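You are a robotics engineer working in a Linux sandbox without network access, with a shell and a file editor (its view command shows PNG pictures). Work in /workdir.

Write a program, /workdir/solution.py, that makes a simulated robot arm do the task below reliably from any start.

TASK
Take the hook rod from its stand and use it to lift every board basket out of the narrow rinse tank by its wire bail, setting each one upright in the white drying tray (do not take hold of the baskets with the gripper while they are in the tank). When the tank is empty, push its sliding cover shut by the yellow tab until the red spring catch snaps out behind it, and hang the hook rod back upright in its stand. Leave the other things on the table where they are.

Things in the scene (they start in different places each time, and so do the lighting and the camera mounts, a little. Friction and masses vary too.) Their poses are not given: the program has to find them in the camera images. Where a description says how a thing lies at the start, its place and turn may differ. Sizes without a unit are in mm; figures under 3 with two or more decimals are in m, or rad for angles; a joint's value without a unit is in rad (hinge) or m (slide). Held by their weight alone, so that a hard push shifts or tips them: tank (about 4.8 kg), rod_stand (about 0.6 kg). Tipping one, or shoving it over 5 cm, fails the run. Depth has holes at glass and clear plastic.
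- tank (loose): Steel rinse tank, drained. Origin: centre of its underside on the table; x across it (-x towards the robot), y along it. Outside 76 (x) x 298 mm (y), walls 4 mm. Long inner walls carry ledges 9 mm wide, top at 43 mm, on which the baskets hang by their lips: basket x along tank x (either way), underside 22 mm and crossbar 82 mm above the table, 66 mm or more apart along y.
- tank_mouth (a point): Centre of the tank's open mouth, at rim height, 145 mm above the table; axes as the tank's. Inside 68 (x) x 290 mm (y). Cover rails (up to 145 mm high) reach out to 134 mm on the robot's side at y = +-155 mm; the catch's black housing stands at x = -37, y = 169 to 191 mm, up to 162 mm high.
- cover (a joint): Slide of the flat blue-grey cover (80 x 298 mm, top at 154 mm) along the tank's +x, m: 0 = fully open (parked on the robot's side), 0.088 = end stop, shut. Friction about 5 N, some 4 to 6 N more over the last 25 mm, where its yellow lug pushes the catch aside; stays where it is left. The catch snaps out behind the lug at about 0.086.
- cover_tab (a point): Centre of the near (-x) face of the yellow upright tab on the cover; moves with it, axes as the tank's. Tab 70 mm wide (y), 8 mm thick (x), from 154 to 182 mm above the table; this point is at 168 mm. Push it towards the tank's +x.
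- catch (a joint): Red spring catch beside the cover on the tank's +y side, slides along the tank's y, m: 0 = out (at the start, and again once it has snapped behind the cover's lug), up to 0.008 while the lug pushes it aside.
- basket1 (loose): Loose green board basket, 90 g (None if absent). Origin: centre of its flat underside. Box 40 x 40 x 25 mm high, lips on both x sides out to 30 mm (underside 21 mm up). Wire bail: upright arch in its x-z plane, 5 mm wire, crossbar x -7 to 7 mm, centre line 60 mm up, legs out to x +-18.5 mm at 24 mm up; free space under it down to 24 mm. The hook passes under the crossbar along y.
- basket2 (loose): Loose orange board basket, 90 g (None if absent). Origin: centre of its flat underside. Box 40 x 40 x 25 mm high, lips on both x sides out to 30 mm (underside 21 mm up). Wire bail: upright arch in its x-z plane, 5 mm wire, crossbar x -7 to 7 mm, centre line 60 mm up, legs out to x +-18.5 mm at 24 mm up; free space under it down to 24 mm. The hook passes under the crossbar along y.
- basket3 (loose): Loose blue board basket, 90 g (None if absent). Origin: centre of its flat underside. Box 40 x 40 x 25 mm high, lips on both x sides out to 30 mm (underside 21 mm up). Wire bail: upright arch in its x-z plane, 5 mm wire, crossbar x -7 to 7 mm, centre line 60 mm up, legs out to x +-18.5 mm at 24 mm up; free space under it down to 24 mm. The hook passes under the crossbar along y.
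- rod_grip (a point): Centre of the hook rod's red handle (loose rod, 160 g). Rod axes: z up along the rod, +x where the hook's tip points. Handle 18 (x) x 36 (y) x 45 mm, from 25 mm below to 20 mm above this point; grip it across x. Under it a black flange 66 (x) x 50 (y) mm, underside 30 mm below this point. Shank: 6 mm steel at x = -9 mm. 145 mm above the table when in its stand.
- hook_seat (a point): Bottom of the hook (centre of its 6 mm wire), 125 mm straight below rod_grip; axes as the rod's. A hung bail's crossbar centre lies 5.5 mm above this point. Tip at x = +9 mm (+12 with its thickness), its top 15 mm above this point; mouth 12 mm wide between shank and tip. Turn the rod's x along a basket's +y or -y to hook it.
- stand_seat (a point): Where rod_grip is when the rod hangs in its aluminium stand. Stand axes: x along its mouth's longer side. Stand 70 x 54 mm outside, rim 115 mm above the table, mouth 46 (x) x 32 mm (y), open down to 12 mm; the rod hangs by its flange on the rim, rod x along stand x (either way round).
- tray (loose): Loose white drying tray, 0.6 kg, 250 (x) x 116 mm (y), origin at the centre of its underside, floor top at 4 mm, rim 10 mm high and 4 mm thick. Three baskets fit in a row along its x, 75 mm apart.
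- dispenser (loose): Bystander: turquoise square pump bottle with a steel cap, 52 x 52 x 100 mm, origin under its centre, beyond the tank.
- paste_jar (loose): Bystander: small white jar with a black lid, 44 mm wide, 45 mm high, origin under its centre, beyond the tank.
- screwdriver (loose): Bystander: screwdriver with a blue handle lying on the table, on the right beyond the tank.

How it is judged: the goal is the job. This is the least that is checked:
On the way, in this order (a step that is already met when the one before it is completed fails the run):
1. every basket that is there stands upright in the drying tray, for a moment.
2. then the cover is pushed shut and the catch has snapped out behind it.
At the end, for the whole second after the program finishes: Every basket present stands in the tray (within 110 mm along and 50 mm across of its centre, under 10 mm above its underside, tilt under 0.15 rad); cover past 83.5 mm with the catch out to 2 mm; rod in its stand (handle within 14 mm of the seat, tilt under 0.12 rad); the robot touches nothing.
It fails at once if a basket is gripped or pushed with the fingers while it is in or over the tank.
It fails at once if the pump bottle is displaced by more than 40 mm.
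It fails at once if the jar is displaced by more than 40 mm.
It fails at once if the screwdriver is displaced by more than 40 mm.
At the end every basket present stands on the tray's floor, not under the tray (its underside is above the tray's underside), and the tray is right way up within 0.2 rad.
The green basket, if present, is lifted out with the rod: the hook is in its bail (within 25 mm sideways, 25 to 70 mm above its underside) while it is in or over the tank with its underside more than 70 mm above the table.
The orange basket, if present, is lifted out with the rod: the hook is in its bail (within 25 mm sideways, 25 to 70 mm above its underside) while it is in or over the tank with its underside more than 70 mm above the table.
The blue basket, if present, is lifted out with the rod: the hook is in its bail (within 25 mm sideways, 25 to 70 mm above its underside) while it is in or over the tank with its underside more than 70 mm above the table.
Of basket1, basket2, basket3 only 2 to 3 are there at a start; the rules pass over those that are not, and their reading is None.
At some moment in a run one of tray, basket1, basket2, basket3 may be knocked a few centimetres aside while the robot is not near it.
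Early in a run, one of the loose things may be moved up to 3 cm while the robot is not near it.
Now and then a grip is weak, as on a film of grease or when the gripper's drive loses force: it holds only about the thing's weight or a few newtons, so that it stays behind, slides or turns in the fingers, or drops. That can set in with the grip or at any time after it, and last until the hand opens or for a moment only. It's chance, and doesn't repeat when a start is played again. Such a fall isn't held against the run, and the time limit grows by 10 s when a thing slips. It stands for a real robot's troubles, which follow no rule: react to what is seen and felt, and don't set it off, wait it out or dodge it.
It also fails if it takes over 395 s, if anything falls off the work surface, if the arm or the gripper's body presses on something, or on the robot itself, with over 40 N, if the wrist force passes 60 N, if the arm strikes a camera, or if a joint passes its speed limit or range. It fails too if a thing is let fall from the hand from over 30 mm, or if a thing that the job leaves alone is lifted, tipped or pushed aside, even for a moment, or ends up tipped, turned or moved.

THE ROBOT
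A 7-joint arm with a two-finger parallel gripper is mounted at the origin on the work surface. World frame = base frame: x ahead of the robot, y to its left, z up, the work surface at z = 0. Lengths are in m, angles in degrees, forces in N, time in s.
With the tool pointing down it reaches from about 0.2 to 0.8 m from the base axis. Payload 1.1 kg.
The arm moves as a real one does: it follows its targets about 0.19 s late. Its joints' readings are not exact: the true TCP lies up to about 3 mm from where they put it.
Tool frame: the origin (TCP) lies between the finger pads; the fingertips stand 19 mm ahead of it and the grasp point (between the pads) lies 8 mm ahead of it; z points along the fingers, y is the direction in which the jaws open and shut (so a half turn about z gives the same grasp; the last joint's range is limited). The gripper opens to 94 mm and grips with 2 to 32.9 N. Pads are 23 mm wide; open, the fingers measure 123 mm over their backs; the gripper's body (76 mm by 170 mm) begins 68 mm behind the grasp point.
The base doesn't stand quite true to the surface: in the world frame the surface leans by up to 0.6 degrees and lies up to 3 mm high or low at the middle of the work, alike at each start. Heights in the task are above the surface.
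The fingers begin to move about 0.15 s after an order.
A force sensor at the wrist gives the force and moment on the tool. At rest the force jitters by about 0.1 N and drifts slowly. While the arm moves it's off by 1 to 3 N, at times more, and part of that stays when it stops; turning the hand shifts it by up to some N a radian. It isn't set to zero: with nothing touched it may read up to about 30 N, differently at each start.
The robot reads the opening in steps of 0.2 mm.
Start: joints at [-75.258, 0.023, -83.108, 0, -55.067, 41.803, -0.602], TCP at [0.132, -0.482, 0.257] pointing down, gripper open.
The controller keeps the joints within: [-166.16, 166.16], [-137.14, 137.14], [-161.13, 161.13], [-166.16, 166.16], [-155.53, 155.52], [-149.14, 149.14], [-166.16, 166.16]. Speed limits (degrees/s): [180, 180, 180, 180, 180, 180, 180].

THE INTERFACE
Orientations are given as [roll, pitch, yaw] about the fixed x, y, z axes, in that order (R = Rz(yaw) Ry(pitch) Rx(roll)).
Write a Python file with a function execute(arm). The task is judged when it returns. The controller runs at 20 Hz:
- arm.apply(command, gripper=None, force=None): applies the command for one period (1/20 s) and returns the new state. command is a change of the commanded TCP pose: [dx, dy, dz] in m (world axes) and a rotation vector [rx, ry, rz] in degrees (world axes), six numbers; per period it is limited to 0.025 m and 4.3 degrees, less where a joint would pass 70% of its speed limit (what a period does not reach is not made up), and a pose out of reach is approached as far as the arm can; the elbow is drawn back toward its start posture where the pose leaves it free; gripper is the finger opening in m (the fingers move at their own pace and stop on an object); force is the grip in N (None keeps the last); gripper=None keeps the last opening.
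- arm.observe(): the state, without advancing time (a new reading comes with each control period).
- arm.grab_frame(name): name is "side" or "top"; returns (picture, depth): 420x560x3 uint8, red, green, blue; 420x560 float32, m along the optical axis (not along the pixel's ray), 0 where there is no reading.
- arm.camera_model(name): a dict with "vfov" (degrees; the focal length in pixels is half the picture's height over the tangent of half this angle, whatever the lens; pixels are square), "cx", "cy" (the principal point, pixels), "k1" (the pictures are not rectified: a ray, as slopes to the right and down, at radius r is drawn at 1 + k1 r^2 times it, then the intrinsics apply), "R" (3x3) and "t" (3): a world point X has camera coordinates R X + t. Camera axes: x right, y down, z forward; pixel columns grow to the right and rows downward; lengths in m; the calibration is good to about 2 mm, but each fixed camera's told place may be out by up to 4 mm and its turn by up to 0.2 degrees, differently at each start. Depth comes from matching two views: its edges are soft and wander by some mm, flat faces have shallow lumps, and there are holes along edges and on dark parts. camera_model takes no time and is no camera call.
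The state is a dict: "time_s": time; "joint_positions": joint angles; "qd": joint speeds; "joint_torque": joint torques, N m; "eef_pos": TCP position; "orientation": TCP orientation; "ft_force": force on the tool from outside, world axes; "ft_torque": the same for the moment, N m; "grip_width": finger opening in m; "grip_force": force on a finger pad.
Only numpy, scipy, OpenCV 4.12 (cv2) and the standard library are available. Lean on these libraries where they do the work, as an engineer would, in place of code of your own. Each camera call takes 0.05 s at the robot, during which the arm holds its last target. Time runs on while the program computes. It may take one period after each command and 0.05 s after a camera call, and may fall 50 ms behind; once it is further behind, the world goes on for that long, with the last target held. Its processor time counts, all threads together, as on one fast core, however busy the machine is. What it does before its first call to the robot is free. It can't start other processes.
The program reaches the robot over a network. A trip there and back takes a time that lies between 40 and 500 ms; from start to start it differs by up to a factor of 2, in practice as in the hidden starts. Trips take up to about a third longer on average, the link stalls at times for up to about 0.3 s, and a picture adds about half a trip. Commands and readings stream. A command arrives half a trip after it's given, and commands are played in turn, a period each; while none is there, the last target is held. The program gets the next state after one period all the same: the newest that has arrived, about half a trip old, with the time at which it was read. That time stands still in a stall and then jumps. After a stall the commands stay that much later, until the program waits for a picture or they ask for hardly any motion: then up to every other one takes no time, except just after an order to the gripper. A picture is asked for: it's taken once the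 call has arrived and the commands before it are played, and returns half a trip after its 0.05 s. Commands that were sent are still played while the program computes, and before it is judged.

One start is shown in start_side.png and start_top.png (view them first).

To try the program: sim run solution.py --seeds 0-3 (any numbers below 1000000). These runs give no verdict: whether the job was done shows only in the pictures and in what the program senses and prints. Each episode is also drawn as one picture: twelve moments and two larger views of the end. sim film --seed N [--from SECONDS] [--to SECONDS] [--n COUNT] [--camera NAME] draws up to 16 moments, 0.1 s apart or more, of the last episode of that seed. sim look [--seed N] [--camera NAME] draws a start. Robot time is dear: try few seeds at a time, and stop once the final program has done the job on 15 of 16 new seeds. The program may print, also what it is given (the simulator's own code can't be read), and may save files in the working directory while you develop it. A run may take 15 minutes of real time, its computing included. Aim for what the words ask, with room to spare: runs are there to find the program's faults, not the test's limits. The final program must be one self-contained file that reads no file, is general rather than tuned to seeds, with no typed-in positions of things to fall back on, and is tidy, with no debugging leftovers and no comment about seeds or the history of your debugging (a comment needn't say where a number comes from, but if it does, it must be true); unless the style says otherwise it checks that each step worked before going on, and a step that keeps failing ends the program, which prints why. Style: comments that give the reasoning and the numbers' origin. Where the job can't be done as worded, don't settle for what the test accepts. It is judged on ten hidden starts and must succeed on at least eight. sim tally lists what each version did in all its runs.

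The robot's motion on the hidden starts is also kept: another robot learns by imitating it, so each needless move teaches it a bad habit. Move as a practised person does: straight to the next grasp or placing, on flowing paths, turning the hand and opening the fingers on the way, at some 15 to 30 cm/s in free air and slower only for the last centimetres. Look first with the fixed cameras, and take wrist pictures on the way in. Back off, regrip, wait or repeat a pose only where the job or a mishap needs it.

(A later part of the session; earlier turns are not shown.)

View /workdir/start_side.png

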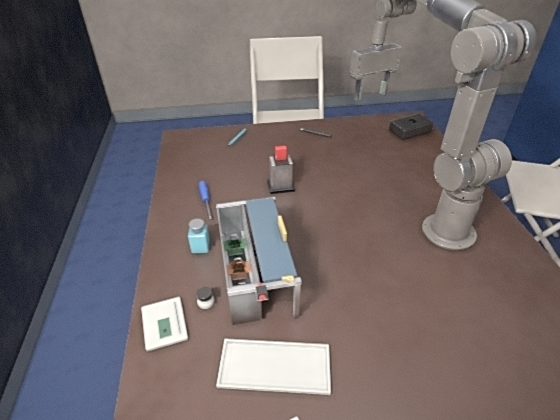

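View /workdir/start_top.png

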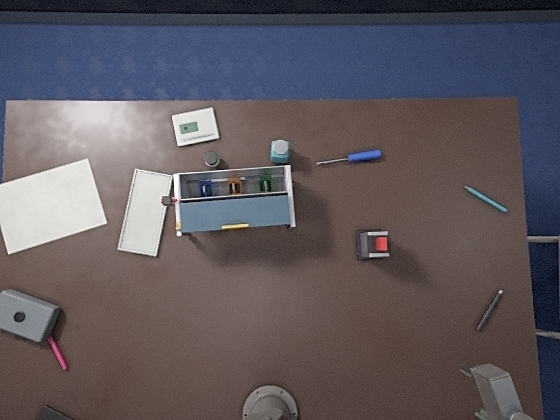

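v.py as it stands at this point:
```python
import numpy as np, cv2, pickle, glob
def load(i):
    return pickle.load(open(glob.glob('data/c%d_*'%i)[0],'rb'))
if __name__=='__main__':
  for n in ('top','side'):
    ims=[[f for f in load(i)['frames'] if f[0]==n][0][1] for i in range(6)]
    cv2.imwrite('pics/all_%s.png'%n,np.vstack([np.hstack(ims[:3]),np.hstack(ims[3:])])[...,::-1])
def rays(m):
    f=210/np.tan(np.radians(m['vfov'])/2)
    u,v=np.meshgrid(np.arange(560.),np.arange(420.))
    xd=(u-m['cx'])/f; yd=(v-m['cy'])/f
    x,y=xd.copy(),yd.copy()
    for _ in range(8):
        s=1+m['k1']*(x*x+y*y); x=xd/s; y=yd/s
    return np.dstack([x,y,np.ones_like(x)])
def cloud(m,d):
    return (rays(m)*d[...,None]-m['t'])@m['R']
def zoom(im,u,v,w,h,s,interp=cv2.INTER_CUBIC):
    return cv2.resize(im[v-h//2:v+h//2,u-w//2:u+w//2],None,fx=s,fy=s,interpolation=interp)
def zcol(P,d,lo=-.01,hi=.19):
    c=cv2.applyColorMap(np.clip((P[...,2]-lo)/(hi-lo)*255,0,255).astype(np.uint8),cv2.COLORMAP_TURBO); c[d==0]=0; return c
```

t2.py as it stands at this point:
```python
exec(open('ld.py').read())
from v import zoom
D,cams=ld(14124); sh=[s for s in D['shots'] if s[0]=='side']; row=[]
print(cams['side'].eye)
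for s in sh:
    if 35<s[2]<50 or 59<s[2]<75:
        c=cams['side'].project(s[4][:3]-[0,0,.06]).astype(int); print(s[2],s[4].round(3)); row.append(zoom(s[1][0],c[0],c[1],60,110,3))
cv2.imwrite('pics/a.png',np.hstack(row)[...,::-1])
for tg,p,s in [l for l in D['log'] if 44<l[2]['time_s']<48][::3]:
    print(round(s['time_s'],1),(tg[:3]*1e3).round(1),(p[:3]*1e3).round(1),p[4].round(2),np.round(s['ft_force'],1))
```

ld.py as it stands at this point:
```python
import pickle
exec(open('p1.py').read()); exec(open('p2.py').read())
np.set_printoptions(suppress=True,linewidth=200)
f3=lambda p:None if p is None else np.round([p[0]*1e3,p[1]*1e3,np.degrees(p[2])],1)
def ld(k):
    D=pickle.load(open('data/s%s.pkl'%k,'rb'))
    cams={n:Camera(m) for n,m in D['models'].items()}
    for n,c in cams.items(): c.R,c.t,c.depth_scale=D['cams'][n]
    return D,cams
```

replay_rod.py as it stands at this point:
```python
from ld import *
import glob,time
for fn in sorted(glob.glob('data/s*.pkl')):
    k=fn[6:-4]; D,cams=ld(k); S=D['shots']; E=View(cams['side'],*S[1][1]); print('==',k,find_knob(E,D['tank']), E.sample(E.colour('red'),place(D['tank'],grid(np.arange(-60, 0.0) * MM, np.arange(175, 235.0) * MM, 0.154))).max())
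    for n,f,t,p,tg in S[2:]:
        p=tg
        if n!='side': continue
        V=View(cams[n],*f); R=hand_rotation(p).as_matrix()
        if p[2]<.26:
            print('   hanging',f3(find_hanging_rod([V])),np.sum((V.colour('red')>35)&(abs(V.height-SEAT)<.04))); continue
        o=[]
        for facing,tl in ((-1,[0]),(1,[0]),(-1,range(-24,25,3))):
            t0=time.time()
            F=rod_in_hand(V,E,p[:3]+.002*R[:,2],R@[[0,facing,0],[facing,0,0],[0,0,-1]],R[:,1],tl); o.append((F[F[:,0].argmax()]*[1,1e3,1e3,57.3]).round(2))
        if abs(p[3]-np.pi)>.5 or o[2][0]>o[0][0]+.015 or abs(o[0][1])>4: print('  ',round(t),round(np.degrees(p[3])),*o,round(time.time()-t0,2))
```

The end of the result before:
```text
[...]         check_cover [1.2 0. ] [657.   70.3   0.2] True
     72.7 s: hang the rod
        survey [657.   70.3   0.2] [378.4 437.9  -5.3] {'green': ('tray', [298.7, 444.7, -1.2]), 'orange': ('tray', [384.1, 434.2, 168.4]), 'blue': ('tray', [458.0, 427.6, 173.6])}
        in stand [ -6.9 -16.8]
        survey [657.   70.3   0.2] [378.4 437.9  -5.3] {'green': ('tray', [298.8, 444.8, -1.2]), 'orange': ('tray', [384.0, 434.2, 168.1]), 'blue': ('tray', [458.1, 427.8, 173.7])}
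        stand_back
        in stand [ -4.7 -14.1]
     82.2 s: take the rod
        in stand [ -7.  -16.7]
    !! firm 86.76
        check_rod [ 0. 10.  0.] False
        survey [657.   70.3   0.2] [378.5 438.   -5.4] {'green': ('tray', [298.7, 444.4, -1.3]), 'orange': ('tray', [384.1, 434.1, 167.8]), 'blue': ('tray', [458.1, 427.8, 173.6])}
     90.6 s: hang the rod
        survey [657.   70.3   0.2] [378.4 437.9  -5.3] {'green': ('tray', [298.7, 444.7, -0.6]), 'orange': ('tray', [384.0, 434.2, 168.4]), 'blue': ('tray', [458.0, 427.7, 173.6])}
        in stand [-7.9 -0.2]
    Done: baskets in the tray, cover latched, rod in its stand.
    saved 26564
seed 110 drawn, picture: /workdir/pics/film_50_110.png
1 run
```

```bash
cd /workdir; cat > t2.py <<'E'
exec(open('ld.py').read())
from v import zoom
D,cams=ld(26564)
V=lambda s:View(cams[s[0]],*s[1])
sh=D['shots']; r0=find_hanging_rod([V(sh[0]),V(sh[1])]); print(f3(r0))
rows={'top':[],'side':[]}
for s in sh:
    v=V(s); print(s[0],round(s[2],1),None if s[4] is None else s[4].round(3),f3(find_stand(v,r0)),f3(find_hanging_rod([v])))
    if s[2]<1 or 62<s[2]<82 or s[2]>95:
        c=v.cam.project(np.r_[r0[:2],.11]).astype(int); rows[s[0]].append(zoom(v.picture,c[0],c[1],60,70,4))
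cv2.imwrite('pics/a.png',np.vstack([np.hstack(r[:6]) for r in rows.values()])[...,::-1])
for tg,p,s in [l for l in D['log'] if 65<l[2]['time_s']<78][::4]:
    print(round(s['time_s'],1),(tg[:3]*1e3).round(1),(p[:3]*1e3).round(1),p[3:].round(2),np.round(s['ft_force'],1))
E
python3 t2.py
```

View /workdir/pics/a.png

```text
[ 531.  -225.7  119.1]
top 0.5 None None [ 530.3 -225.1  -60.2]
side 1.2 None None [ 534.1 -228.1  100.5]
side 4.4 [ 0.531 -0.226  0.24   3.649  0.   ] None [ 531.4 -227.1  137. ]
top 8.9 [ 0.499 -0.15   0.332  4.053  0.   ] None None
side 9.6 [ 0.499 -0.15   0.332  4.053  0.   ] [ 532.1 -227.1   27.3] None
top 17.2 [0.458 0.43  0.337 3.05  0.   ] [ 531.5 -224.8   27.3] None
side 17.9 [0.458 0.43  0.337 3.05  0.   ] [ 532.1 -227.    27.2] None
top 22.0 [0.501 0.33  0.317 3.146 0.   ] [ 531.5 -224.8   27.3] None
side 22.9 [0.501 0.33  0.317 3.146 0.   ] [ 532.1 -227.1   27.2] None
top 30.4 [0.294 0.444 0.337 3.052 0.   ] [ 531.6 -224.8   27.3] None
side 31.0 [0.294 0.444 0.337 3.052 0.   ] [ 532.1 -227.    27.3] None
top 35.5 [0.385 0.329 0.317 3.146 0.   ] [ 531.5 -224.8   27.3] None
side 36.1 [0.385 0.329 0.317 3.146 0.   ] [ 532.1 -227.    27.3] None
top 44.1 [0.375 0.437 0.337 3.049 0.   ] [ 531.5 -224.8   27.3] None
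side 44.7 [0.375 0.437 0.337 3.049 0.   ] [ 532.1 -227.    27.3] None
top 49.9 [0.5   0.07  0.332 3.146 0.   ] [ 531.5 -224.8   27.3] None
side 50.6 [0.5   0.07  0.332 3.146 0.   ] [ 532.3 -227.    27.1] None
top 56.5 [0.375 0.438 0.337 3.049 0.   ] [ 531.5 -224.8   27.3] None
side 57.3 [0.375 0.438 0.337 3.049 0.   ] [ 532.1 -227.    27.3] None
top 62.6 [0.498 0.07  0.332 3.146 0.   ] [ 531.5 -224.8   27.3] None
side 63.3 [0.498 0.07  0.332 3.146 0.   ] [ 532.3 -227.    27.2] None
top 72.1 [ 0.5   -0.15   0.332  3.146  0.   ] None None
side 72.7 [ 0.5   -0.15   0.332  3.146  0.   ] [ 532.1 -227.    27.3] None
top 78.4 [ 0.532 -0.225  0.25   2.048  0.   ] None None
side 79.0 [ 0.532 -0.225  0.25   2.048  0.   ] None [ 533.1 -242.9   15.2]
top 81.5 [ 0.258 -0.109  0.33   2.048  0.   ] [ 532.9 -224.2   27.9] [ 533.8 -238.6   28. ]
side 82.2 [ 0.258 -0.109  0.33   2.048  0.   ] None [ 533.2 -243.3   15. ]
side 84.8 [ 0.534 -0.239  0.24   1.883  0.   ] None [ 532.9 -242.8   14.8]
top 90.0 [ 0.508 -0.15   0.332  3.146  0.   ] None None
side 90.6 [ 0.508 -0.15   0.332  3.146  0.   ] [ 532.1 -227.    27.3] None
top 96.3 [ 0.532 -0.225  0.25   2.048  0.   ] None None
side 96.9 [ 0.532 -0.225  0.25   2.048  0.   ] None [ 524.6 -228.6   17.1]
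Traceback (most recent call last):
  File "/workdir/t2.py", line 11, in <module>
    cv2.imwrite('pics/a.png',np.vstack([np.hstack(r[:6]) for r in rows.values()])[...,::-1])
                             ~~~~~~~~~^^^^^^^^^^^^^^^^^^^^^^^^^^^^^^^^^^^^^^^^^^^
ValueError: all the input array dimensions except for the concatenation axis must match exactly, but along dimension 1, the array at index 0 has size 1440 and the array at index 1 has size 960
```

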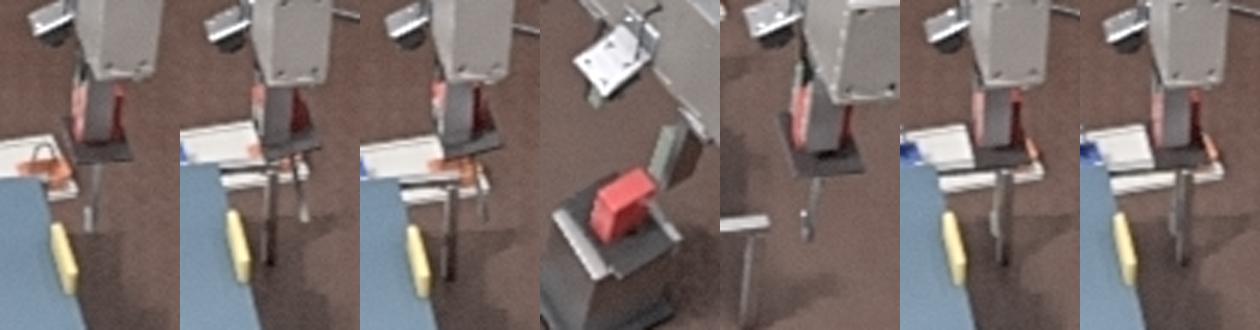

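```bash
cd /workdir; sed -i 's/if s\[2\]<1 or/if s[2]<1.3 or/; s/r\[:6\]/r[:2]+r[-3:]/; s/; print(s\[0\].*//' t2.py; python3 t2.py
```

View /workdir/pics/a.png

```text
[ 531.  -225.7  119.1]
65.0 [543.7  69.8 220.3] [504.9  69.  227.2] [3.15 0.1 ] [-6.9 -0.3 -3.9]
65.3 [553.6  69.9 219.8] [517.   69.2 220.3] [3.15 0.1 ] [-6.9 -0.3 -2.9]
65.5 [562.2  69.9 218.7] [525.7  69.3 220.7] [3.15 0.11] [-11.6  -0.6  -2.1]
65.8 [568.2  69.9 216.5] [537.6  69.4 220.6] [3.15 0.1 ] [-12.1  -0.2  -3.4]
65.9 [573.8  69.9 213.8] [543.6  69.5 220.7] [3.15 0.1 ] [-11.6  -1.   -3.4]
66.2 [579.1  70.  210.3] [554.1  69.7 220.5] [3.15 0.1 ] [-11.2  -0.9  -2.4]
66.3 [582.4  70.  208.4] [562.8  70.  219.2] [3.15 0.1 ] [-11.9   0.1  -1.6]
66.5 [585.4  70.  207. ] [567.2  70.1 217.7] [3.15 0.1 ] [-11.4   0.4  -2.6]
66.8 [588.4  70.  205.8] [576.5  70.1 216.4] [3.15 0.09] [-11.6  -0.9   9.7]
67.0 [591.4  70.  205.3] [581.   70.2 216.3] [3.15 0.09] [-14.6  -3.9  15.1]
67.2 [594.4  70.  205.1] [584.8  70.2 216.2] [3.15 0.09] [-15.3  -1.8  19.8]
67.3 [597.4  70.  205.1] [587.8  70.2 216.1] [3.15 0.09] [-16.   -1.3  22.8]
67.5 [600.4  70.  205.2] [592.5  70.2 216. ] [3.15 0.08] [-13.7  -2.5  22.2]
67.8 [603.4  70.1 205.2] [596.4  70.2 215.9] [3.15 0.08] [-11.9  -2.2  20.8]
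67.9 [606.4  70.1 205.1] [601.2  70.2 215.9] [3.15 0.07] [-9.8 -1.9 20.7]
68.2 [609.4  70.1 205.1] [603.8  70.2 215.9] [3.15 0.08] [-11.1  -2.2  21. ]
68.3 [612.   70.1 205.2] [605.3  70.2 215.9] [3.15 0.08] [-14.7  -1.2  23.5]
68.6 [612.7  70.1 205.3] [605.6  70.2 216. ] [3.15 0.09] [-20.   -0.9  26.4]
68.8 [612.7  70.1 205.7] [606.5  70.3 216.1] [3.15 0.09] [-20.3  -0.6  27.1]
69.0 [612.7  70.1 206. ] [610.2  70.4 216.1] [3.15 0.09] [-19.6  -0.3  26.5]
69.1 [612.7  70.1 206.9] [612.   70.5 216.1] [3.15 0.09] [-20.   -0.2  26.3]
69.3 [612.3  70.1 213.5] [612.8  70.5 216.1] [3.15 0.09] [-19.6  -0.4  25. ]
69.5 [604.9  70.1 221.6] [612.8  70.5 216.1] [3.15 0.09] [-19.1  -0.4  23.7]
69.8 [590.6  70.  228.1] [612.8  70.5 216.2] [3.15 0.09] [-16.5  -0.4  13.9]
70.0 [579.7  70.  242.9] [612.8  70.5 216.4] [3.15 0.09] [-10.5   0.2   1.9]
70.2 [577.7  70.  278.5] [609.9  70.2 220.8] [3.15 0.09] [-6.  0. -4.]
70.4 [576.8  67.3 316.4] [593.   68.7 229.6] [3.14 0.09] [-5.9  0.4 -3.9]
70.5 [566.5  37.9 333.3] [582.5  67.7 242.1] [3.14 0.1 ] [-6.3  0.3 -3.9]
70.7 [548.8 -12.1 333.9] [577.3  67.3 266.3] [3.14 0.1 ] [-5.6  0.8 -3. ]
71.0 [530.9 -63.1 333.4] [576.5  67.  310.6] [3.15 0.1 ] [-7.   1.6 -2.6]
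71.2 [ 513.1 -113.6  332.6] [567.5  39.4 334.7] [3.15 0.08] [-5.8  0.3 -3. ]
71.4 [ 501.5 -146.6  332.1] [551.8  -6.4 339. ] [3.15 0.06] [-7.4  1.  -3.1]
72.9 [ 500.2 -150.4  331.9] [ 500.2 -150.8  332.6] [ 3.15 -0.  ] [-6.5  0.2 -3.6]
73.2 [ 502.4 -155.7  327.3] [ 500.2 -150.8  332.8] [ 3.15 -0.  ] [-6.6  0.1 -3.7]
73.4 [ 508.7 -170.6  314.3] [ 500.1 -150.8  333.3] [ 3.15 -0.  ] [-6.7  0.1 -3.5]
73.6 [ 515.6 -186.9  300.1] [ 500.2 -150.9  333.3] [ 3.14 -0.  ] [-6.7  0.7 -3. ]
73.8 [ 522.4 -203.2  285.9] [ 500.4 -155.4  332.5] [ 3.06 -0.01] [-5.9  0.3 -2.8]
73.9 [ 528.8 -218.4  270.9] [ 504.7 -165.9  323.4] [ 2.9  -0.01] [-6.7  1.4 -3.4]
74.2 [ 531.4 -224.6  253.5] [ 510.9 -180.2  310.4] [ 2.69 -0.01] [-6.8 -0.8 -3.7]
74.3 [ 531.5 -224.8  237.5] [ 516.  -193.2  297.2] [ 2.49 -0.  ] [-6.5 -1.8 -2.2]
74.5 [ 531.5 -224.8  227.9] [ 522.2 -209.6  279. ] [2.24 0.  ] [-6.6 -3.3 -4.5]
74.7 [ 531.5 -224.8  227. ] [ 526.  -217.1  270.9] [2.14 0.  ] [-6.8 -1.7 -3.1]
75.0 [ 531.5 -224.8  221.6] [ 530.9 -223.7  246.8] [ 2.05 -0.  ] [-7.1 -1.5 -3.7]
75.2 [ 531.5 -224.8  197. ] [ 531.4 -224.   231.4] [2.05 0.  ] [-6.9 -1.8 -3.5]
75.3 [ 531.5 -224.8  169.8] [ 531.8 -224.2  228.6] [ 2.05 -0.  ] [-6.7 -1.6 -3.1]
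75.5 [ 531.5 -224.8  155.2] [ 532.1 -225.1  225. ] [ 2.05 -0.  ] [-7.  -0.8 -2.6]
75.8 [ 531.5 -224.8  149.5] [ 531.9 -225.2  203.9] [ 2.05 -0.  ] [-6.7 -2.  -2.6]
76.0 [ 531.5 -224.8  149. ] [ 531.3 -225.   175.7] [ 2.05 -0.  ] [-6.1 -2.1 -3.4]
76.2 [ 531.5 -224.8  149. ] [ 531.3 -225.1  159.4] [ 2.05 -0.  ] [-6.3 -1.5 -3.9]
76.2 [ 531.5 -224.8  149. ] [ 531.5 -225.2  154.5] [ 2.05 -0.  ] [-7.  -1.4 -3.8]
76.6 [ 531.5 -224.8  149. ] [ 531.6 -225.3  150.6] [ 2.05 -0.  ] [-6.1 -1.9 -1.3]
76.8 [ 531.5 -224.8  149.2] [ 531.7 -225.4  150.2] [ 2.05 -0.  ] [-6.7 -1.8 -1.7]
77.0 [ 531.5 -224.8  162.3] [ 531.7 -225.4  150.2] [ 2.05 -0.  ] [-6.5 -2.  -1.7]
77.2 [ 531.5 -224.8  199. ] [ 531.9 -225.5  150.3] [ 2.05 -0.  ] [-6.8 -1.8 -1.5]
77.3 [ 531.5 -224.8  236. ] [ 531.9 -225.5  150.3] [ 2.05 -0.  ] [-6.7 -1.8 -1.6]
77.6 [ 531.5 -224.8  249.7] [ 529.9 -224.6  151. ] [2.05 0.  ] [-7.  -1.5 -3.2]
```

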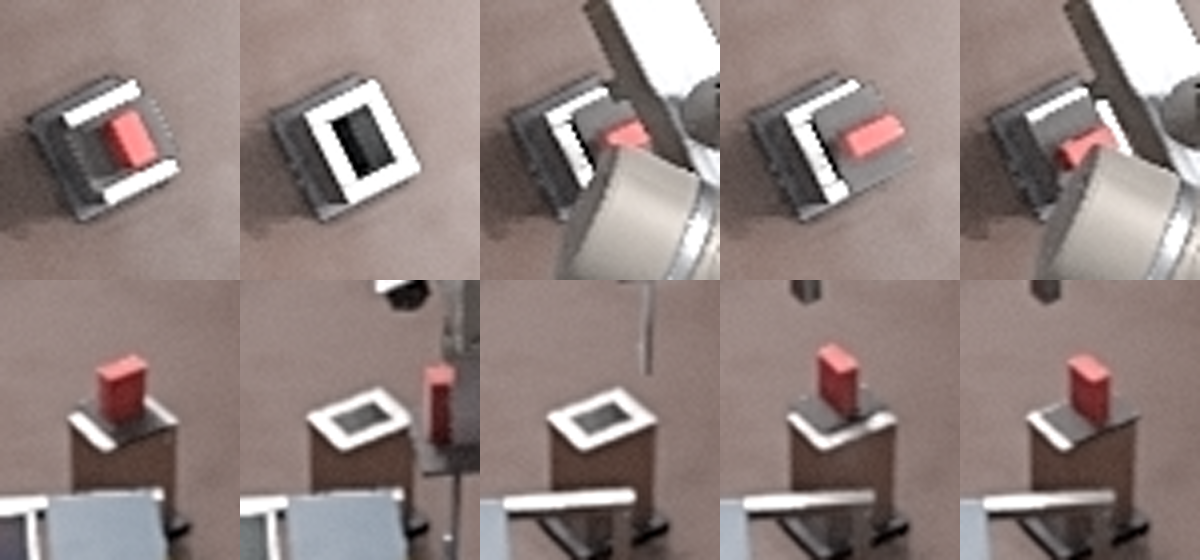

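```bash
cd /workdir; cat > t2.py <<'E'
exec(open('ld.py').read().replace("exec(open('p1.py').read())","exec(open('p1.py').read().replace('moves[..., 0] > -0.008','abs(moves[..., 0]) < 0.012'))"))
import glob,re
for f in sorted(glob.glob('data/s*.pkl')):
    k=re.findall(r'\d+',f)[0]; D,cams=ld(k); sh=D['shots']; V=lambda s:View(cams[s[0]],*s[1])
    E=V(sh[1]); r0=find_hanging_rod([V(sh[0]),E]); 
    if r0 is None: r0=find_hanging_rod([E])
    st=[x for x in (find_stand(V(s),r0) for s in sh if s[0]=='top' and s[3]['grip_width']<.02) if x is not None]
    if not st: continue
    st=np.median(st,0)
    grip=[(p) for t,p,s in D['log'] if s['grip_force']>20][0]
    ends=[i for i,s in enumerate(sh) if s[0]=='side' and s[2]>20 and s[3]['grip_width']>.03 and abs(wrap(s[4][3]-st[2]-np.pi/2,np.pi))<.2]
    if not ends: continue
    i=ends[0]; r=find_hanging_rod([V(sh[i-1]),V(sh[i])]); 
    if r is None: r=find_hanging_rod([V(sh[i])])
    if r is None: continue
    rel=[p for t,p,s in D['log'] if s['time_s']<sh[i][2] and s['grip_width']<.019][-1]
    err=local(st,r)-local(st,rel); sg=np.sign(np.sin(rel[3]-st[2]))
    out=[]
    for s in sh[:i]:
        if s[0]=='side' and s[3]['grip_width']<.02:
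            pose=min(D['log'],key=lambda l:abs(l[2]['time_s']-s[2]))[1]; pose=s[4]
            R=hand_rotation(pose).as_matrix(); ax=R@np.diag([1,-1,-1])@rot_z(np.pi/2)
            fits=rod_in_hand(V(s),E,pose[:3]+.002*R[:,2],ax,R[:,1],[0]); b=fits[np.argmax(fits[:,0])]
            d=cams['side'].eye-pose[:3]+[0,0,.06]
            out.append('%.0f'%((b[1]*1e3-(grip[2]-.147)*1e3)*np.hypot(*d[:2])/d[2]))
    print(k.rjust(6),'sy %.2f'%st[1],'err',(err*1e3).round(1),'e_ys %.1f'%((err[1]-sg*err[0])*1e3),' y from slide:',*out)
E
python3 t2.py
```

```text
 10343 sy 0.41 err [1.8 0.3] e_ys 2.2  y from slide: 0 -5 -5 -5 -8 -5 -9 -3
  1225 sy -0.30 err [2.8 6.2] e_ys 3.4  y from slide: -4 3 1 0 0 0 3 -6 2 1
 14124 sy 0.44 err [5.9 7.7] e_ys 1.8  y from slide: -4 -2 -2 -2 -3 1 14 0 3 -1
Traceback (most recent call last):
  File "/workdir/t2.py", line 7, in <module>
    st=[x for x in (find_stand(V(s),r0) for s in sh if s[0]=='top' and s[3]['grip_width']<.02) if x is not None]
                   ^^^^^^^^^^^^^^^^^^^^^^^^^^^^^^^^^^^^^^^^^^^^^^^^^^^^^^^^^^^^^^^^^^^^^^^^^^^
  File "/workdir/t2.py", line 7, in <genexpr>
    st=[x for x in (find_stand(V(s),r0) for s in sh if s[0]=='top' and s[3]['grip_width']<.02) if x is not None]
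                                                                       ~~~~^^^^^^^^^^^^^^
TypeError: 'NoneType' object is not subscriptable
```

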